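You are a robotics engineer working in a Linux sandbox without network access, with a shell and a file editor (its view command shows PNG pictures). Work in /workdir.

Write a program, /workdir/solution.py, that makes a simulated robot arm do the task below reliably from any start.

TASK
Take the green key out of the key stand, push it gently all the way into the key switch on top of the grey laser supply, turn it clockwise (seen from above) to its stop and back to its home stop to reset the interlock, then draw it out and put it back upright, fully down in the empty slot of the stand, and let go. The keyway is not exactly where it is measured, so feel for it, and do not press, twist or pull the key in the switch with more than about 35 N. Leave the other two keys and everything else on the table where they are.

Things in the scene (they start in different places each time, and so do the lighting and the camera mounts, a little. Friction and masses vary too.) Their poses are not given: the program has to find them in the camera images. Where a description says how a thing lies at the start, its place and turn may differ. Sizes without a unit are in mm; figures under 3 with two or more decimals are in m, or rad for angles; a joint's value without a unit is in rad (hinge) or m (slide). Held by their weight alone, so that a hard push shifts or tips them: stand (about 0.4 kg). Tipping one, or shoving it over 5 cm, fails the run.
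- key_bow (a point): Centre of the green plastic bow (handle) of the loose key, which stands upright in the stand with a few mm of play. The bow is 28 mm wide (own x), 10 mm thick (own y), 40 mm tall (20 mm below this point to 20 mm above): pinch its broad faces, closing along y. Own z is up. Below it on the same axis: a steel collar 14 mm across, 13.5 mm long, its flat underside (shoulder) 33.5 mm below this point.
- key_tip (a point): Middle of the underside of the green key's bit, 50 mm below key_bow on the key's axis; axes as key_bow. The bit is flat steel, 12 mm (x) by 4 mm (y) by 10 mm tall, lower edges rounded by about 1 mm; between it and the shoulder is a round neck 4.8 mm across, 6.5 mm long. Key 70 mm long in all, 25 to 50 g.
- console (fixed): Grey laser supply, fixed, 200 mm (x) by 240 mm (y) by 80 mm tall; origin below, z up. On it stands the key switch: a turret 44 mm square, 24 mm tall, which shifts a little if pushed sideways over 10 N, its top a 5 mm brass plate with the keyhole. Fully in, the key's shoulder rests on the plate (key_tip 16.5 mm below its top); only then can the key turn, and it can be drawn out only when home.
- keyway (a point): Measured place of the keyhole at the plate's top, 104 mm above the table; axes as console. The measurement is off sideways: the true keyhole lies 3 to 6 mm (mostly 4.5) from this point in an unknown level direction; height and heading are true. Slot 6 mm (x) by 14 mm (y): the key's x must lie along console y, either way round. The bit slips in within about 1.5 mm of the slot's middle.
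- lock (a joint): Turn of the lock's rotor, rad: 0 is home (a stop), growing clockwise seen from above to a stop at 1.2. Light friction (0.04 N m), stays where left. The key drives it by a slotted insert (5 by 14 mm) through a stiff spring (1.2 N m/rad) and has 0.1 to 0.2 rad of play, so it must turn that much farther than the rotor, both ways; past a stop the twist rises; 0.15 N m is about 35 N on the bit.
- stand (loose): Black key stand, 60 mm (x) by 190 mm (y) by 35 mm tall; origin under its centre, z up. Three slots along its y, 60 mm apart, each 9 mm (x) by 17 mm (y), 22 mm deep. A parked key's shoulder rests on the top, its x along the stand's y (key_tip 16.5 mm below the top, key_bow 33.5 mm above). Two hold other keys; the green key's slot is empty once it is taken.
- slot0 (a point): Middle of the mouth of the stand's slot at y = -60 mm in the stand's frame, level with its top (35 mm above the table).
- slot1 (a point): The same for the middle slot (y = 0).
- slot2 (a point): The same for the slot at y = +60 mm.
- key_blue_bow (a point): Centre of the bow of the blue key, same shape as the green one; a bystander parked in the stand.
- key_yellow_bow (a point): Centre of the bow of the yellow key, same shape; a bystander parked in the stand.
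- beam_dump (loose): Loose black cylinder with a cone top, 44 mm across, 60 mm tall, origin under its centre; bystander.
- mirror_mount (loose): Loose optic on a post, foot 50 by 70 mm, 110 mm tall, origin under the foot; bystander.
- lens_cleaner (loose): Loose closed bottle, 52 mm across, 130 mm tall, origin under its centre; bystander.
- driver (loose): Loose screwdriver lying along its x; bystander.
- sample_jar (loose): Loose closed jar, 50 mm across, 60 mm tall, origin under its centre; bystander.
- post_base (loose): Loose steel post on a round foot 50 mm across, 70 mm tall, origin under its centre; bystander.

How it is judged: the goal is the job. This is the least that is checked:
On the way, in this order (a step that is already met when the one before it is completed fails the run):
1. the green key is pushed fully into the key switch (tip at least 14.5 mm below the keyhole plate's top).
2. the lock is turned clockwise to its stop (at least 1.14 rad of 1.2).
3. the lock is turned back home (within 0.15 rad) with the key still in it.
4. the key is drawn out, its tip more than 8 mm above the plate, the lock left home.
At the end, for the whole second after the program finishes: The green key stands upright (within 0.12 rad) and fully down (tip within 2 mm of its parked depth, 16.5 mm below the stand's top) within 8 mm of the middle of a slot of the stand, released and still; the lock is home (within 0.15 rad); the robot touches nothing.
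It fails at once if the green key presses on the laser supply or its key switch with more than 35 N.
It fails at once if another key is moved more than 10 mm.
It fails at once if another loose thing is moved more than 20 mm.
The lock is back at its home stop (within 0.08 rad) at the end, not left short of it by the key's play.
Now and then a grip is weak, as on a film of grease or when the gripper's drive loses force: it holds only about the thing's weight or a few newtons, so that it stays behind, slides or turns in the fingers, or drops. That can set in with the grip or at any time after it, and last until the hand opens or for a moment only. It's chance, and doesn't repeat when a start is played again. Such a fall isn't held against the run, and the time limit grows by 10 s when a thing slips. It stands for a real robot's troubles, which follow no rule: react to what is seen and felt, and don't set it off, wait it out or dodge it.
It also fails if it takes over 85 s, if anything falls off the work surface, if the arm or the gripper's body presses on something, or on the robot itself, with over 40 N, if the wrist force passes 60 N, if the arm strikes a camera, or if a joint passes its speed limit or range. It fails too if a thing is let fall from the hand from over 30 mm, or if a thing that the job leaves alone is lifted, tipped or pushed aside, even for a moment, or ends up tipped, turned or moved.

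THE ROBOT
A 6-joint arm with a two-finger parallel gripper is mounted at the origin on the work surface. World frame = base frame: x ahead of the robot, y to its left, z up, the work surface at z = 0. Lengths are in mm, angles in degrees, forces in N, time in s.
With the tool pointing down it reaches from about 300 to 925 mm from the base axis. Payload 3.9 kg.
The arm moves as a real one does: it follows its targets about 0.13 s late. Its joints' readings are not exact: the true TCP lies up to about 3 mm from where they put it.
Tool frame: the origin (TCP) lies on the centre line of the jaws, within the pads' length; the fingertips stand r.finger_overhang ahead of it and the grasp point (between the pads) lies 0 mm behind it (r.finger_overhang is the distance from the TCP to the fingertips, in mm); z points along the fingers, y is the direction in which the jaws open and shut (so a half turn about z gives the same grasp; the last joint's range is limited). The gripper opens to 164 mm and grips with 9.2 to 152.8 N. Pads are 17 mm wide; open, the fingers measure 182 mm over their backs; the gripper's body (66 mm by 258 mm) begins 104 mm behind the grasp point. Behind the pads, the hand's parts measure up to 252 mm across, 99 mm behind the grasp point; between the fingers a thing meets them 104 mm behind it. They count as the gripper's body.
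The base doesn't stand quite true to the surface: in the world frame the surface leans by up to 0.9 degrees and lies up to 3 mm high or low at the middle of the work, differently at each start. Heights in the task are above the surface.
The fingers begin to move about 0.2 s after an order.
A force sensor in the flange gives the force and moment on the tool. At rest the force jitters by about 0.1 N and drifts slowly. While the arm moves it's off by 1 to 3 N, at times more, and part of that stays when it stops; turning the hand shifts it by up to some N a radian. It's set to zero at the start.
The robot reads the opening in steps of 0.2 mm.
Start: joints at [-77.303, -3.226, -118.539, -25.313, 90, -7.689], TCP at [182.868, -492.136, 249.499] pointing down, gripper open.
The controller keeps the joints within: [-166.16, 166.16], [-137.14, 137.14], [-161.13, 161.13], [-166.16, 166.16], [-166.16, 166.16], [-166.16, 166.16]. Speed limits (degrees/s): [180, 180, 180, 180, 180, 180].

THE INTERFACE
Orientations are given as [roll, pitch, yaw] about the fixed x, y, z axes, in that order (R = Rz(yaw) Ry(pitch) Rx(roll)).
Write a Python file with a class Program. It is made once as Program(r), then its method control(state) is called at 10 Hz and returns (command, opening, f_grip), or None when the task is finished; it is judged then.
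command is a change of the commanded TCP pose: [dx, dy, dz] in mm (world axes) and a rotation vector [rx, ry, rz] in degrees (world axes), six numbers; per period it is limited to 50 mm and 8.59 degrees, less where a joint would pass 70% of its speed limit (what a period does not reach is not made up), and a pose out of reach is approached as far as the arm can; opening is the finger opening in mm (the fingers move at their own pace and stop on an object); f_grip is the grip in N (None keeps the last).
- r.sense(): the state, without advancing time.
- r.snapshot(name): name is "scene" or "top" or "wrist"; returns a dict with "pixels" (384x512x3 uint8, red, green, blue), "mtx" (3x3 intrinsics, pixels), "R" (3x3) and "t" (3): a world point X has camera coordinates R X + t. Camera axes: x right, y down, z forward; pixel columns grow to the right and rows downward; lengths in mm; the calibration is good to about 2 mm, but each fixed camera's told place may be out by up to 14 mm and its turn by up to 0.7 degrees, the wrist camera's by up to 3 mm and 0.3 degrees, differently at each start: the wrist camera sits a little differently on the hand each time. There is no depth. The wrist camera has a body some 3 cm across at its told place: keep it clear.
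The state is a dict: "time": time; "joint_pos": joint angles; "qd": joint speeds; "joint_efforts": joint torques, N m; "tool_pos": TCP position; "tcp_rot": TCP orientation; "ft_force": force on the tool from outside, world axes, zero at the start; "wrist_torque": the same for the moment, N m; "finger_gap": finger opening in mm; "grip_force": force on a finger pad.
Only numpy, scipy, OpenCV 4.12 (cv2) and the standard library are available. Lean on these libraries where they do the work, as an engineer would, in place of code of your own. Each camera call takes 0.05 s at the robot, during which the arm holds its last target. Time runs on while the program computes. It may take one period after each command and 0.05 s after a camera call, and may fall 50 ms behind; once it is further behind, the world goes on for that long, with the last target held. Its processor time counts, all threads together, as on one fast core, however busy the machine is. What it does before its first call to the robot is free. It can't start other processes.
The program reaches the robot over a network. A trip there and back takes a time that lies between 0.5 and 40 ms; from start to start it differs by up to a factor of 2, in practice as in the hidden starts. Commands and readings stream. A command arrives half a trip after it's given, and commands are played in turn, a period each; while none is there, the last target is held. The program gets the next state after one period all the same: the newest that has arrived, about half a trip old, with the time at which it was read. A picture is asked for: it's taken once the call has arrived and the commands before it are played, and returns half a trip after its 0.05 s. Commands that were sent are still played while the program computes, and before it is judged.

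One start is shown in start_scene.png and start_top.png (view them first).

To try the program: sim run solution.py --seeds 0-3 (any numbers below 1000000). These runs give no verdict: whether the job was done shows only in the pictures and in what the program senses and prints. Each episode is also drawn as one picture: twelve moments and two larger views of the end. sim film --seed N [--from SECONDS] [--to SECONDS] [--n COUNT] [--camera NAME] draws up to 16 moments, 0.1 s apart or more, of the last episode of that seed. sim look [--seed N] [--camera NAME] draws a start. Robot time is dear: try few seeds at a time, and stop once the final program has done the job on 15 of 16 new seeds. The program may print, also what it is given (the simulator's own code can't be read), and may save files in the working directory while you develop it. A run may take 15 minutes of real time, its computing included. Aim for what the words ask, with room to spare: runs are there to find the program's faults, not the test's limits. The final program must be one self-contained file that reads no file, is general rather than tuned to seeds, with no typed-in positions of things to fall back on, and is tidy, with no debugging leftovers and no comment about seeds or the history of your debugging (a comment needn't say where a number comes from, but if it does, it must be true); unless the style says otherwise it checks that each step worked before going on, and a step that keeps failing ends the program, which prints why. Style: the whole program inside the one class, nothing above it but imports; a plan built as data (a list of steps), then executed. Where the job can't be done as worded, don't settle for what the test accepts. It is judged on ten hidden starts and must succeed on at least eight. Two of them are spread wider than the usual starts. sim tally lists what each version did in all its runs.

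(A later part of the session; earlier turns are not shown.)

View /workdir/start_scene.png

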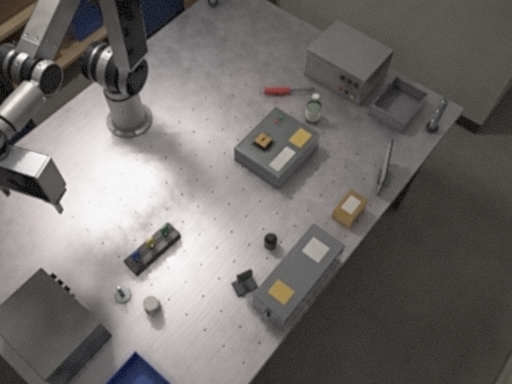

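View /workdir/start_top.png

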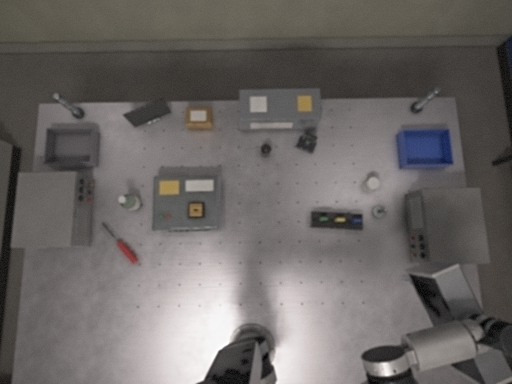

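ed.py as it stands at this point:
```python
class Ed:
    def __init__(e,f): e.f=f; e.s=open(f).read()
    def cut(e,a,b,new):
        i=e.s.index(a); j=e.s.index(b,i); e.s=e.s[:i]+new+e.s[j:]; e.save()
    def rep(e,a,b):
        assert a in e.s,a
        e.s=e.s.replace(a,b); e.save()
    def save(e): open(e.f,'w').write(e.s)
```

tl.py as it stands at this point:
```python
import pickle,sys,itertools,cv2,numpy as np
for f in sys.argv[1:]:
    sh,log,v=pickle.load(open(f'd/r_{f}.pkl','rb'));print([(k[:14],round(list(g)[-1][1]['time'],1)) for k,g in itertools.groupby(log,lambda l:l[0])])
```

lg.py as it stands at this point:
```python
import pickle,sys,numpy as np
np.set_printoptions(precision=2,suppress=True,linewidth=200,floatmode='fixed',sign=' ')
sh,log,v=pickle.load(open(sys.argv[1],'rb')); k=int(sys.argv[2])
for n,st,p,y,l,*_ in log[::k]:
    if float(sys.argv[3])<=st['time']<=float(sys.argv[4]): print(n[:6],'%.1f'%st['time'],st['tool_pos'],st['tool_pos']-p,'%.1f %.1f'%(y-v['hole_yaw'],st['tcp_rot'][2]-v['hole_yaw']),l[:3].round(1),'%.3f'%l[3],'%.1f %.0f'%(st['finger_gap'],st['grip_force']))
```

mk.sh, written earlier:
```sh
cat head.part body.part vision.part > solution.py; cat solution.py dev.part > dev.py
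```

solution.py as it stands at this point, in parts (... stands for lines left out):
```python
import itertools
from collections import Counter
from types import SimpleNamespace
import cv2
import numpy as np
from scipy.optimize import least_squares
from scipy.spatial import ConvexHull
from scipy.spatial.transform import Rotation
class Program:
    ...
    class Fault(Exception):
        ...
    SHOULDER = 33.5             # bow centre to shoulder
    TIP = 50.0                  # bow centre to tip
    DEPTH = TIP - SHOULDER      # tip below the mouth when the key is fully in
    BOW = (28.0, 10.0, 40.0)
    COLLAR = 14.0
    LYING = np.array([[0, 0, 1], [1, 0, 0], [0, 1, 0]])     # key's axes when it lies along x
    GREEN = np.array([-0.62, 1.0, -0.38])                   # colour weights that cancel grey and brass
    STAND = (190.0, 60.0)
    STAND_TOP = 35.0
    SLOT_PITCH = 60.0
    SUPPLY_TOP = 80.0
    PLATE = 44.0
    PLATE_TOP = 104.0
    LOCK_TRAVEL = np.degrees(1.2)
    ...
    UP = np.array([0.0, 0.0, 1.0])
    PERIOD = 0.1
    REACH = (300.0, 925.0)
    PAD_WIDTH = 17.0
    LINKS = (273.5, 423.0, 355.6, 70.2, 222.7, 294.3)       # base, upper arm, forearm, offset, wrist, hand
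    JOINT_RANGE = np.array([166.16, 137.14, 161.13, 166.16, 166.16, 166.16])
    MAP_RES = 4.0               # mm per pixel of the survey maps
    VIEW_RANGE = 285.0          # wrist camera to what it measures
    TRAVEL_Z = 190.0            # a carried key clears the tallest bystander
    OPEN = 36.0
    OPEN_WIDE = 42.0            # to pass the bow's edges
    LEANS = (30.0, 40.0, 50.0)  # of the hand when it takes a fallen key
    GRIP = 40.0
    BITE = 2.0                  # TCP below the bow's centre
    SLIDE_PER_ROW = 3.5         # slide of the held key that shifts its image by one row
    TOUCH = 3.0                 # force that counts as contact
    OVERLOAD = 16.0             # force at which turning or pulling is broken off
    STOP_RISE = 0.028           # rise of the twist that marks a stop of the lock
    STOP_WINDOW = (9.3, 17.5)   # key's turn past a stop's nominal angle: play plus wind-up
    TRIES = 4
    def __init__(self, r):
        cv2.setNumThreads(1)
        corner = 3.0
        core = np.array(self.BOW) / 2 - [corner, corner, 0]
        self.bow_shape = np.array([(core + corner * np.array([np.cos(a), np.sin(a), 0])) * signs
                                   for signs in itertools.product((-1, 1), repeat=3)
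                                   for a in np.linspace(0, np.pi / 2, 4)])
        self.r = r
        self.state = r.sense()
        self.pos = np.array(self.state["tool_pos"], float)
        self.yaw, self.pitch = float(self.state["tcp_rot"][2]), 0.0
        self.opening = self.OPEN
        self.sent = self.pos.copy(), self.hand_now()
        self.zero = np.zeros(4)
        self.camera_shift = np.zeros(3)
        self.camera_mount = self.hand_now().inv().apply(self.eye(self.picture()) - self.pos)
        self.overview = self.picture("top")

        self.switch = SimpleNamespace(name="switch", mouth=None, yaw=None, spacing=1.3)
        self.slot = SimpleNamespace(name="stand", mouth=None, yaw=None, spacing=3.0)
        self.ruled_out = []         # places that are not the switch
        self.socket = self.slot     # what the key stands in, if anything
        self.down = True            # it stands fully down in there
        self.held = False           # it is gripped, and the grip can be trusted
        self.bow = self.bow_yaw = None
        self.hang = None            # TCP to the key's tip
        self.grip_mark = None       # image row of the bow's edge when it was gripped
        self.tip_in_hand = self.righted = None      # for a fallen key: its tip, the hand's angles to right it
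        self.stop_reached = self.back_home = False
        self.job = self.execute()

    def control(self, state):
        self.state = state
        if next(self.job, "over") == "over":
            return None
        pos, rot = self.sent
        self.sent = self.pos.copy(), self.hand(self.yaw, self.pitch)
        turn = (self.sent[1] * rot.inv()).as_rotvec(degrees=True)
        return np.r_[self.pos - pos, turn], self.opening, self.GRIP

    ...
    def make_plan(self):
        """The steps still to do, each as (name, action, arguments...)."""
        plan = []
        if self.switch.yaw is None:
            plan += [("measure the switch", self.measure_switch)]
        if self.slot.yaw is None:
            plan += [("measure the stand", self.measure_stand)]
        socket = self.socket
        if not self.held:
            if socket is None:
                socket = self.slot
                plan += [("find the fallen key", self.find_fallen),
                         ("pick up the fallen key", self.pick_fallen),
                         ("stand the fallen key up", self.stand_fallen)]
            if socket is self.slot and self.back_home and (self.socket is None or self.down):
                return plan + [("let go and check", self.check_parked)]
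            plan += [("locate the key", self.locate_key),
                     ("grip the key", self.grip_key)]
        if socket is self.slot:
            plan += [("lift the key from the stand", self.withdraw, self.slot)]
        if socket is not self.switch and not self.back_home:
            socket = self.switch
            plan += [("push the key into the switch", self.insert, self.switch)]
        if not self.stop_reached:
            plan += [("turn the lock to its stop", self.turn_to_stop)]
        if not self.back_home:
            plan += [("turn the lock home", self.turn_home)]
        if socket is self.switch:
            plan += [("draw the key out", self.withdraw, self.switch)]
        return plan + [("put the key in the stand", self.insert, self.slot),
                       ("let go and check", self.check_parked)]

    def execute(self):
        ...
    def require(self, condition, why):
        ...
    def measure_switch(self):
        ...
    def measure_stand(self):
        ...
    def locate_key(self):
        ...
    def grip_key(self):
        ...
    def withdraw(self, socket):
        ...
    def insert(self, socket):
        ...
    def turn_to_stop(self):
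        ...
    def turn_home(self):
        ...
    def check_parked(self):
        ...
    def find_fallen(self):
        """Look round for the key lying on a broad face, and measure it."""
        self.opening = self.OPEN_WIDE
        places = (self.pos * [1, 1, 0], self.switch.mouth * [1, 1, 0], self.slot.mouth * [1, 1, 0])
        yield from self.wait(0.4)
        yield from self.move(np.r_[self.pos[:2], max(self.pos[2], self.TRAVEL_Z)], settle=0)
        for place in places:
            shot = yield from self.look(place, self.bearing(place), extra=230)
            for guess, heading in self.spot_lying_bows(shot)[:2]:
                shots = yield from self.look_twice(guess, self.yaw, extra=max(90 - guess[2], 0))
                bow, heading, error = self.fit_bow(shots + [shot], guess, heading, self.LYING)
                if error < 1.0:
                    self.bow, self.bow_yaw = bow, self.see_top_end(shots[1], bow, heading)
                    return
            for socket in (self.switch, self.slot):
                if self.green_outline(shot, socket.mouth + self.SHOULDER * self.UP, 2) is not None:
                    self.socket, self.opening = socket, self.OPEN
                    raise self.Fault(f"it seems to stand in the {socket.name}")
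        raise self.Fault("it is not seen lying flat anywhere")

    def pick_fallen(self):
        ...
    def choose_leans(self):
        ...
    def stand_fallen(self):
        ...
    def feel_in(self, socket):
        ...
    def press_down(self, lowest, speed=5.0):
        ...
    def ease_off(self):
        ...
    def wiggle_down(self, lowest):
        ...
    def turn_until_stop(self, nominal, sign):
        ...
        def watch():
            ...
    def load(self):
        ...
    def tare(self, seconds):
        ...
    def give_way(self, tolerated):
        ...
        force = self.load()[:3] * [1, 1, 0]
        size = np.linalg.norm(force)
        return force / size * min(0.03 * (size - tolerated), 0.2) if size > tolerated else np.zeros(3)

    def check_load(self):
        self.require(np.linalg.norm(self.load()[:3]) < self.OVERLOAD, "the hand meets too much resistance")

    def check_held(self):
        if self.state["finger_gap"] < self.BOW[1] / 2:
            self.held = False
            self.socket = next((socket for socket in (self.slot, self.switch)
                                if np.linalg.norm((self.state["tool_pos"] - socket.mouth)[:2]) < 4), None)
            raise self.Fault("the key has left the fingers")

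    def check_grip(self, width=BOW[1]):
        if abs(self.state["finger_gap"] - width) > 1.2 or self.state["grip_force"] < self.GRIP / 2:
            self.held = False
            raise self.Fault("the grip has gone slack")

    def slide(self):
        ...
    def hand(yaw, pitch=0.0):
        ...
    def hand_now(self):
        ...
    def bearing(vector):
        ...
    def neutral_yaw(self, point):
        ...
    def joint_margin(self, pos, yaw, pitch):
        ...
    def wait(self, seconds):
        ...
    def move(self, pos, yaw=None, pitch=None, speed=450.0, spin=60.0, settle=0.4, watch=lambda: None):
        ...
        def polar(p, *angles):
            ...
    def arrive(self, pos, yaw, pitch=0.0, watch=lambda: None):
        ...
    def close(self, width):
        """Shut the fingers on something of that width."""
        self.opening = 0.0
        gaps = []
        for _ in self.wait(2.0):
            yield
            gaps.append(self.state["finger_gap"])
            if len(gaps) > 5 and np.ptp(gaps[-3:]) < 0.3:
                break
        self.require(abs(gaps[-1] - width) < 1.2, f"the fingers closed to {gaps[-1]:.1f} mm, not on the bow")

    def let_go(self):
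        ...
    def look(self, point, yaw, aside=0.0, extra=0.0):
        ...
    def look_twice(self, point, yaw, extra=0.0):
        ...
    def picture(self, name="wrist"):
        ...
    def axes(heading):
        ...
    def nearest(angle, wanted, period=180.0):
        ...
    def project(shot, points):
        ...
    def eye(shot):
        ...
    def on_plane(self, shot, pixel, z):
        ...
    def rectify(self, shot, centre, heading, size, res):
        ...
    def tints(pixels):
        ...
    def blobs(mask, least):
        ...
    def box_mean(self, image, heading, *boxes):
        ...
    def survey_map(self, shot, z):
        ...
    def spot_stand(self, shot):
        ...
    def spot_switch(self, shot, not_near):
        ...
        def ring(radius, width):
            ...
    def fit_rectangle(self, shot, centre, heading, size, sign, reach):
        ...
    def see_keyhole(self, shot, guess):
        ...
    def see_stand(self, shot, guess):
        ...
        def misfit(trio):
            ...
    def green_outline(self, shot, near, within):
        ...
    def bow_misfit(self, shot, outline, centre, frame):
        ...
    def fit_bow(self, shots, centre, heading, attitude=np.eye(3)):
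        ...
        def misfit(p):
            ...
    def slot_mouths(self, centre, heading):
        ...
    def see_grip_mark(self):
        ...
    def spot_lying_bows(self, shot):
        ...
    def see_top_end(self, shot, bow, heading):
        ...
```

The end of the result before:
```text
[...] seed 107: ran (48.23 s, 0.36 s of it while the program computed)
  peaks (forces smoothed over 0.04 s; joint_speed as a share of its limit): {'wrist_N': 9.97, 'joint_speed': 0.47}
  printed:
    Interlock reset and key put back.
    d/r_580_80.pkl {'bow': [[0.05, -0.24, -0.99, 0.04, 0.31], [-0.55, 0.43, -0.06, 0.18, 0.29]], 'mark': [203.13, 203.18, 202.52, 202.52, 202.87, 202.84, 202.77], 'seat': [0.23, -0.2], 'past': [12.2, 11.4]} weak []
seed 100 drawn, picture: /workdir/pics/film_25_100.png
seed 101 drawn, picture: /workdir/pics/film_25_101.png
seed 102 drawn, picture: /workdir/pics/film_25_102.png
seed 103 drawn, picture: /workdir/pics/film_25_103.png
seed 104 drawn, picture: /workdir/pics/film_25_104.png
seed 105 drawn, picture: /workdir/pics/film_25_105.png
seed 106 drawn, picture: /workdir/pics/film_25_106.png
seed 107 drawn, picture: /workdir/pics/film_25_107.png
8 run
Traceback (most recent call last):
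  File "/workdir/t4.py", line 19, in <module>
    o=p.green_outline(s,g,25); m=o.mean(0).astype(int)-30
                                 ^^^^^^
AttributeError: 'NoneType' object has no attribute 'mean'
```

```bash
cd /workdir; python3 - <<'E'
from ed import Ed
e=Ed('body.part')
e.rep("self.opening, self.GRIP\n","self.opening, self.force\n")
e.rep("        self.opening = self.OPEN\n        self.sent","        self.opening, self.force = self.OPEN, self.GRIP\n        self.sent")
e.rep("        self.opening = 0.0\n","        self.opening, self.force = 0.0, self.GRIP\n")
e.rep('''self.state["grip_force"] < self.GRIP / 2''','''self.state["grip_force"] < 0.75 * self.force''')
e.rep('''    def check_held(self):
''','''    def check_held(self):
        """Squeeze harder if the grip sags, and notice if the key is gone."""
        if self.state["grip_force"] < 0.75 * self.GRIP:
            self.force = self.FIRM_GRIP
''')
e.rep('''        self.require(abs(gaps[-1] - width) < 1.2,''','''        self.require(abs(gaps[-1] - width) < 1.5,''')
e.rep('''abs(self.state["finger_gap"] - width) > 1.2''','''abs(self.state["finger_gap"] - width) > 1.5''')
Ed('head.part').rep("    BITE =","    FIRM_GRIP = 110.0\n    BITE =")
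e=Ed('dev.part'); e.cut("def hook","\n    def control","def hook(s, out): return out")
E
cat > off.part <<'E'
Dev = Program
class Program(Dev):
    n = 0
    def measure_switch(s):
        yield from Dev.measure_switch(s)
        k = int(s.switch.mouth[0] // 10)
        off = [1.7, 1.6, 0] if k > 55 else [0, -2.2, 0] if k > 45 else [-2.4, 0, 0]
        print('offset', off); s.switch.mouth = s.switch.mouth + s.axes(s.switch.yaw) @ off
    def hook(s, out):
        if s.n == 0 and s.switch.mouth[0] > 550 and s.step == "turn the lock to its stop" and s.yaw < s.switch.yaw - 45: s.n = 1
        if 0 < s.n < 5:
            s.n += 1; return out[0], 12.0, out[2]
        return out
E
echo 'cat dev.py off.part > off.py' >> mk.sh; sh mk.sh; sim run off.py --seeds 102,103,105; sim run drop.py --seeds 16,101,106
```

```text
seed 102: ran (57.16 s, 0.4 s of it while the program computed)
  peaks (forces smoothed over 0.04 s; joint_speed as a share of its limit): {'wrist_N': 16.45, 'joint_speed': 0.48}
  printed:
    offset [-2.4, 0, 0]
    15.8 s: could not lift the key from the stand: the grip has gone slack
    Interlock reset and key put back.
    d/r_430_230.pkl {'bow': [[-0.23, -1.16, 0.3, 0.02, 0.31], [-0.33, -1.18, 0.24, 0.08, 0.22], [-0.48, 0.22, 0.0, 0.22, 0.42]], 'mark': [201.05, 201.06, 201.02, 201.09, 200.7, 201.53, 201.1, 201.1], 'seat': [-4.99, -0.73, -0.17], 'past': [12.6, 11.4]} weak []
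seed 103: ran (53.42 s, 0.37 s of it while the program computed)
  peaks (forces smoothed over 0.04 s; joint_speed as a share of its limit): {'wrist_N': 17.4, 'joint_speed': 0.48}
  printed:
    offset [0, -2.2, 0]
    Interlock reset and key put back.
    d/r_490_240.pkl {'bow': [[-0.86, -0.39, 0.75, -0.24, 0.32], [-0.8, 0.45, 0.57, -0.14, 0.36]], 'mark': [204.7, 204.55, 205.19, 205.43, 204.99, 205.55, 204.58, 204.7], 'seat': [16.29, -0.14, -0.14], 'past': [13.0, 12.6]} weak []
seed 105: ran (66.93 s, 0.35 s of it while the program computed)
  peaks (forces smoothed over 0.04 s; joint_speed as a share of its limit): {'wrist_N': 11.28, 'joint_speed': 0.47}
  printed:
    offset [1.7, 1.6, 0]
    27.0 s: could not turn the lock to its stop: the grip has gone slack
    34.8 s: could not turn the lock to its stop: the grip has gone slack
    Interlock reset and key put back.
    d/r_590_170.pkl {'bow': [[0.57, 0.26, -1.4, 0.16, 0.28], [2.06, -1.44, -2.07, 9.2, 0.44], [2.29, -1.43, -2.11, 0.04, 0.53], [-0.02, -0.27, -0.49, 0.42, 0.26]], 'mark': [202.34, 202.65, 202.94, 202.94, 203.21, 203.38, 203.77, 203.39, 203.18], 'seat': [-0.24, 1.41, 1.34, 0.22], 'past': [13.4, 12.2]} weak [(34.6, 3.6)]
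seed 102 drawn, picture: /workdir/pics/film_28_102.png
seed 103 drawn, picture: /workdir/pics/film_28_103.png
seed 105 drawn, picture: /workdir/pics/film_28_105.png
3 run
seed 16: stopped at 50.77 s: the arm or the gripper's body pressed on something with over 40 N (gripper body/arm wrist3 on meter_r_c0) (50.77 s, 0.34 s of it while the program computed)
  peaks (forces smoothed over 0.04 s; joint_speed as a share of its limit): {'wrist_N': 41.17, 'joint_speed': 0.47}
  printed:
    20.6 s: could not push the key into the switch: the key has left the fingers
seed 101: stopped at 85.00 s: out of time (85.0 s, 0.33 s of it while the program computed)
  peaks (forces smoothed over 0.04 s; joint_speed as a share of its limit): {'wrist_N': 15.79, 'joint_speed': 0.7}
  printed:
    19.5 s: could not push the key into the switch: the key has left the fingers
    30.3 s: could not pick up the fallen key: the grip has gone slack
    d/r_500_250.pkl {'bow': [[-1.42, 0.55, 0.71, -0.63, 0.39], [0.54, -2.56, -2.27, 0.11, 0.25], [0.53, -1.34, -1.81, -1.85, 0.25], [-0.69, 0.06, 1.76, -0.4, 0.4]], 'mark': [205.7, 205.8, 206.31, 206.38, 206.31, 206.2], 'seat': [2.91, 2.28, 0.59, -0.19], 'past': [13.0, 13.0]} weak [(19.1, 0.0), (19.4, 0.0)]
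seed 106: ran (83.31 s, 0.37 s of it while the program computed)
  peaks (forces smoothed over 0.04 s; joint_speed as a share of its limit): {'wrist_N': 14.94, 'joint_speed': 0.7}
  printed:
    17.6 s: could not push the key into the switch: the key has left the fingers
    d/r_580_40.pkl {'bow': [[-0.95, -0.56, 0.91, -0.31, 0.42], [0.42, -4.12, -3.53, 0.94, 0.39], [-1.3, -0.08, 0.42, -1.15, 0.43]], 'mark': [202.68, 202.58, 203.56, 203.45, 203.5, 203.91, 203.52, 203.43, 203.58], 'seat': [5.8, 0.43, -0.96, -0.09], 'past': [11.8, 11.0]} weak [(17.2, 0.0), (17.5, 0.0)]
    Interlock reset and key put back.
    d/r_580_40.pkl {'bow': [[-0.95, -0.56, 0.91, -0.31, 0.42], [0.42, -4.12, -3.53, 0.94, 0.39], [-1.3, -0.08, 0.42, -1.15, 0.43], [-0.67, 0.08, 0.19, -0.21, 0.45]], 'mark': [202.68, 202.58, 203.56, 203.45, 203.5, 203.91, 203.52, 203.43, 203.58], 'seat': [5.8, 0.43, -0.96, -0.09], 'past': [11.8, 11.0]} weak [(17.2, 0.0), (17.5, 0.0)]
seed 16 drawn, picture: /workdir/pics/film_31_16.png
seed 101 drawn, picture: /workdir/pics/film_31_101.png
seed 106 drawn, picture: /workdir/pics/film_31_106.png
3 run
```

View /workdir/pics/film_31_16.png

```bash
cd /workdir; python3 tl.py 500_250 580_40; python3 lg.py d/r_500_250.pkl 2 27 31; python3 lg.py d/r_590_170.pkl 4 41 53
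```

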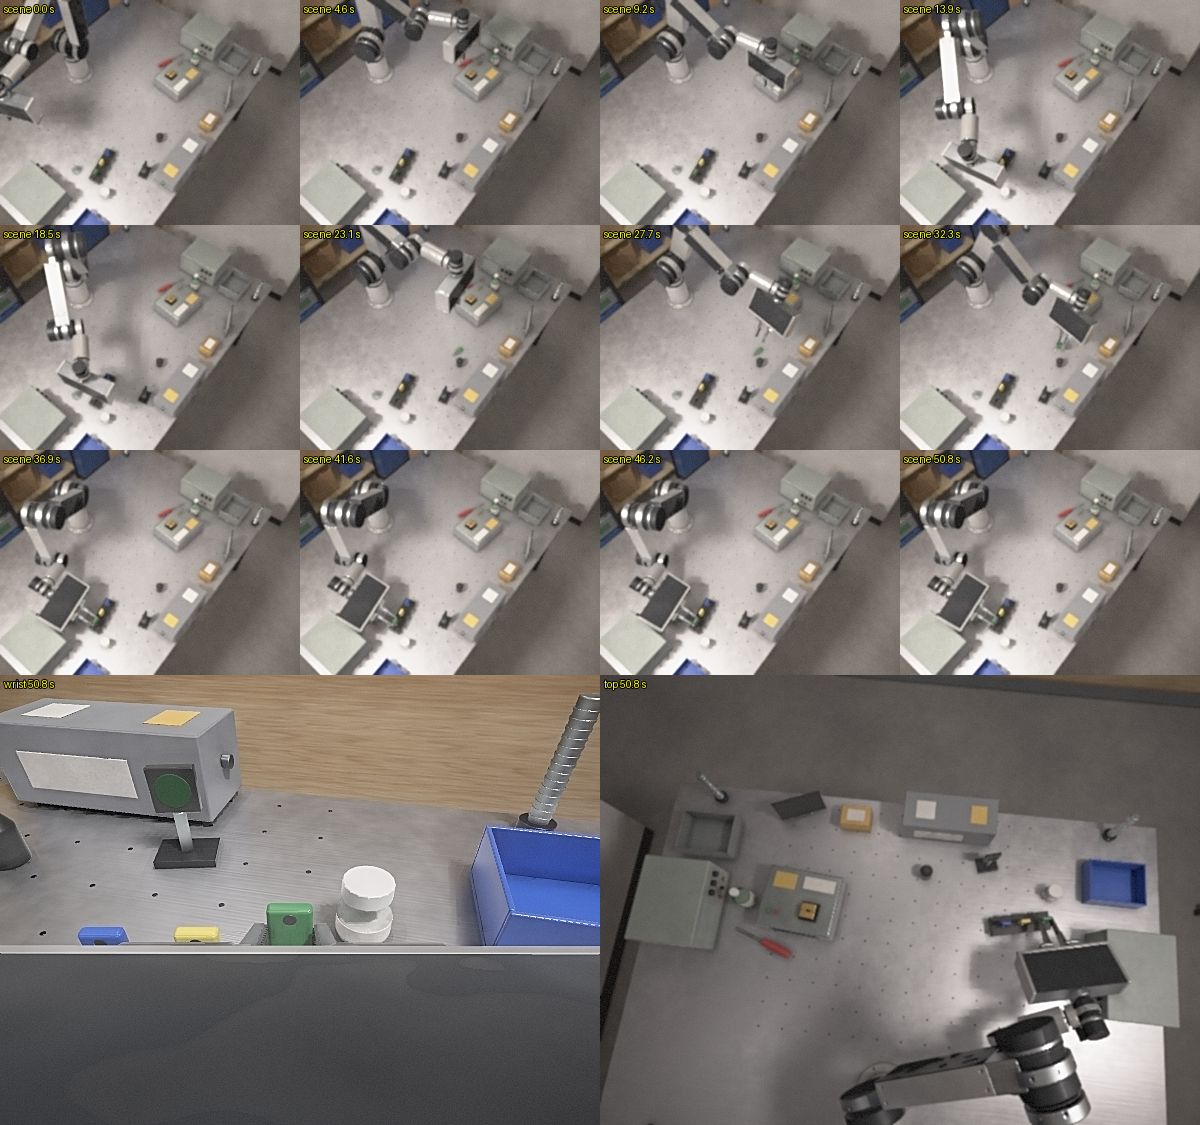

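```text
[('measure the sw', 8.0), ('measure the st', 10.3), ('locate the key', 12.6), ('grip the key', 15.9), ('lift the key f', 17.1), ('push the key i', 19.7), ('find the falle', 24.6), ('pick up the fa', 30.5), ('find the falle', 35.6), ('pick up the fa', 41.2), ('stand the fall', 52.5), ('locate the key', 56.8), ('grip the key', 60.1), ('lift the key f', 61.3), ('push the key i', 70.5), ('turn the lock ', 74.6), ('turn the lock ', 79.6), ('draw the key o', 80.6)]
[('measure the sw', 7.3), ('measure the st', 8.9), ('locate the key', 11.2), ('grip the key', 14.4), ('lift the key f', 15.7), ('push the key i', 17.8), ('find the falle', 23.0), ('pick up the fa', 30.3), ('stand the fall', 42.3), ('locate the key', 46.6), ('grip the key', 49.8), ('lift the key f', 51.1), ('push the key i', 59.7), ('turn the lock ', 63.5), ('turn the lock ', 67.9), ('draw the key o', 69.8), ('put the key in', 78.3), ('let go and che', 82.0)]
pick u 27.2 [ 500.06  123.56   57.73] [ 0.19 -0.41 30.94] -108.9 -108.9 [ 0.10  0.30  0.10] 0.021 42.1 0
pick u 27.4 [ 499.81  123.55   31.21] [-0.05 -0.42 14.59] -108.9 -108.9 [ 0.70  0.20 -1.30] 0.025 42.1 0
pick u 27.6 [ 499.81  123.55   18.62] [-0.06 -0.43  2.01] -108.9 -108.9 [ 0.10  0.40 -0.60] 0.021 42.1 0
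pick u 27.8 [ 500.14  123.58   17.33] [ 0.28 -0.40  0.71] -108.9 -108.9 [ 0.00 -0.30  0.00] 0.004 42.1 0
pick u 28.0 [ 500.07  123.58   17.15] [ 0.20 -0.40  1.53] -108.9 -108.9 [ 0.10 -0.00  0.20] 0.012 42.1 0
pick u 28.2 [ 500.01  123.58   16.26] [ 0.14 -0.40  1.64] -108.9 -108.9 [ 0.10 -0.00  0.30] -0.018 42.1 0
pick u 28.4 [ 499.98  123.59   15.25] [ 0.12 -0.39  1.63] -108.9 -108.9 [ 0.20  0.00  0.10] 0.005 42.1 0
pick u 28.6 [ 499.96  123.54   14.23] [ 0.09 -0.43  1.61] -108.9 -108.9 [ 0.20  0.40 -0.10] 0.017 42.1 0
pick u 28.8 [ 499.97  123.56   13.24] [ 0.11 -0.41  1.62] -108.9 -108.9 [ 0.00  0.30  0.20] -0.004 42.1 0
pick u 29.0 [ 499.94  123.54   12.21] [ 0.08 -0.43  1.60] -108.9 -108.9 [ 0.20 -0.10 -0.00] -0.028 42.1 0
pick u 29.2 [ 500.30  123.76   11.58] [ 0.43 -0.22  0.96] -108.9 -108.8 [-2.50 -1.30  6.40] 0.258 42.1 0
pick u 29.4 [ 500.34  123.77   11.53] [ 0.48 -0.21 -1.00] -108.9 -108.8 [-2.70 -1.40  7.70] 0.305 42.1 0
pick u 29.6 [ 499.48  123.77   11.96] [-0.38 -0.20 -0.57] -108.9 -108.9 [-0.10  0.10  0.10] -0.033 42.1 0
pick u 29.8 [ 499.34  123.71   12.39] [-0.52 -0.27 -0.13] -108.9 -108.9 [-0.10  0.20 -0.30] -0.006 33.9 0
pick u 30.0 [ 499.49  123.63   12.67] [-0.37 -0.35  0.15] -108.9 -108.9 [ 0.00  0.20 -0.70] -0.003 27.3 40
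pick u 30.2 [ 499.85  123.58   12.90] [-0.02 -0.39  0.38] -108.9 -108.9 [-0.00 -0.00 -0.50] 0.011 28.0 5
pick u 30.4 [ 499.90  123.57   12.96] [ 0.04 -0.41  0.44] -108.9 -108.9 [ 0.20  0.40 -0.60] 0.012 28.0 5
find t 30.6 [ 499.97  123.56   12.98] [ 0.10 -0.42  0.45] -108.9 -108.9 [-0.10  0.30 -0.80] -0.017 28.0 5
find t 30.8 [ 499.94  123.57   12.97] [ 0.07 -0.41  0.44] -108.9 -108.9 [ 0.20  0.30 -0.80] 0.006 28.0 5
find t 31.0 [ 500.00  123.56   13.00] [ 0.14 -0.42 -4.49] -108.9 -108.9 [ 0.10  0.10 -0.50] 0.006 41.2 0
grip t 41.3 [ 595.18  166.45  139.00] [ 0.15 -0.42  0.64] -46.7 -46.7 [-0.20  0.60  0.20] 0.014 36.0 0
grip t 41.7 [ 595.06  166.59  138.85] [ 0.03 -0.27  0.49] -46.7 -46.7 [-0.50  0.60  0.10] 0.012 9.8 40
grip t 42.1 [ 595.53  166.69  138.69] [ 0.50 -0.17  1.33] -46.7 -46.7 [-4.30  0.80  9.30] 0.017 9.8 40
grip t 42.5 [ 595.17  166.66  138.76] [ 0.14 -0.20 -0.33] -46.7 -46.7 [ 0.60  1.50  5.80] 0.015 9.8 40
grip t 42.9 [ 594.74  166.57  138.88] [-0.29 -0.29 -0.49] -46.7 -46.7 [ 0.50  0.40  3.00] 0.002 9.8 40
turn t 43.4 [ 594.75  166.51  139.42] [-0.28 -0.36  0.05] -38.8 -43.2 [ 0.20  0.60 -0.70] 0.008 9.8 40
turn t 43.8 [ 594.84  166.46  139.57] [-0.20 -0.40  0.20] -55.7 -43.9 [-0.50 -0.50 -1.00] 0.023 9.8 40
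turn t 44.2 [ 594.83  166.46  139.53] [-0.20 -0.40  0.16] -67.8 -63.7 [-1.10  2.50 -1.00] 0.024 9.8 40
turn t 44.6 [ 594.83  166.45  139.61] [-0.21 -0.41  0.24] -71.8 -69.5 [-0.20  3.10 -1.60] 0.031 9.8 40
turn t 45.0 [ 594.95  166.45  139.70] [-0.08 -0.41  0.33] -75.8 -73.5 [-1.80  3.40 -2.10] 0.034 9.8 40
turn t 45.4 [ 595.08  166.48  139.88] [ 0.05 -0.38  0.51] -77.4 -76.5 [-0.90  3.70 -1.90] 0.037 9.8 40
turn t 45.8 [ 595.07  166.42  139.84] [ 0.03 -0.44  0.48] -79.0 -78.1 [-1.00  3.60 -2.10] 0.026 9.8 40
turn t 46.2 [ 595.10  166.40  139.88] [ 0.06 -0.46  0.51] -80.6 -79.7 [-0.70  3.30 -2.10] 0.042 9.8 40
turn t 46.6 [ 595.09  166.37  139.87] [ 0.05 -0.49  0.50] -82.2 -81.3 [-0.80  3.90 -2.80] 0.073 9.8 40
turn t 47.0 [ 595.08  166.41  139.85] [ 0.05 -0.45  0.48] -73.8 -80.0 [-0.40  4.00 -2.80] 0.054 9.8 40
turn t 47.4 [ 595.39  166.38  140.12] [ 0.36 -0.48  0.75] -53.9 -65.8 [-2.20  3.80 -0.10] -0.019 9.8 40
turn t 47.8 [ 595.34  166.83  140.14] [ 0.30 -0.04  0.77] -30.2 -43.5 [-2.50  3.30 -0.60] -0.046 9.8 40
turn t 48.2 [ 595.21  167.07  140.09] [ 0.17  0.21  0.72] -10.3 -20.7 [-4.70  1.20  0.70] -0.013 9.8 40
turn t 48.6 [ 594.97  167.05  139.89] [-0.06  0.19  0.52] -2.0 -5.1 [-4.70  0.30  0.80] 0.077 9.8 40
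turn t 49.0 [ 594.91  167.04  139.87] [-0.12  0.18  0.50] 2.0 -0.2 [-4.40 -1.30  0.70] 0.065 9.8 40
turn t 49.4 [ 594.87  167.06  139.82] [-0.17  0.20  0.45] 6.0 3.8 [-4.20 -1.50  0.10] 0.095 9.8 40
turn t 49.8 [ 594.83  167.02  139.79] [-0.21  0.16  0.42] 8.2 7.2 [-4.60 -1.70  0.40] 0.119 9.8 40
turn t 50.2 [ 594.86  167.05  139.81] [-0.17  0.18  0.44] 9.8 8.9 [-4.10 -2.40  0.70] 0.103 9.8 40
turn t 50.6 [ 594.81  167.02  139.78] [-0.22  0.16  0.41] 11.4 10.5 [-3.90 -2.40  1.00] 0.090 9.8 40
turn t 51.0 [ 594.81  167.01  139.81] [-0.22  0.15  0.44] 7.9 11.9 [-3.80 -2.30  0.70] 0.070 9.8 40
turn t 51.4 [ 594.96  166.74  139.88] [-0.08 -0.12  0.51] 0.0 2.4 [-1.20 -2.40 -1.30] 0.128 9.8 40
draw t 51.8 [ 595.10  166.73  140.76] [ 0.10 -0.08 -0.61] 0.0 0.1 [-1.70 -2.40 -1.60] 0.132 9.8 40
draw t 52.2 [ 595.15  166.29  142.83] [ 0.15 -0.51 -0.54] 0.0 0.0 [-1.10 -2.10 -1.60] 0.145 9.8 40
draw t 52.6 [ 595.12  166.26  145.29] [ 0.12 -0.54 -3.08] 0.0 -0.0 [-0.90 -2.40 -1.70] 0.130 9.8 40
draw t 53.0 [ 595.40  166.25  154.11] [ 0.40 -0.54 -5.76] 0.0 -0.0 [ 0.90 -2.50 -1.20] 0.141 9.8 40
```

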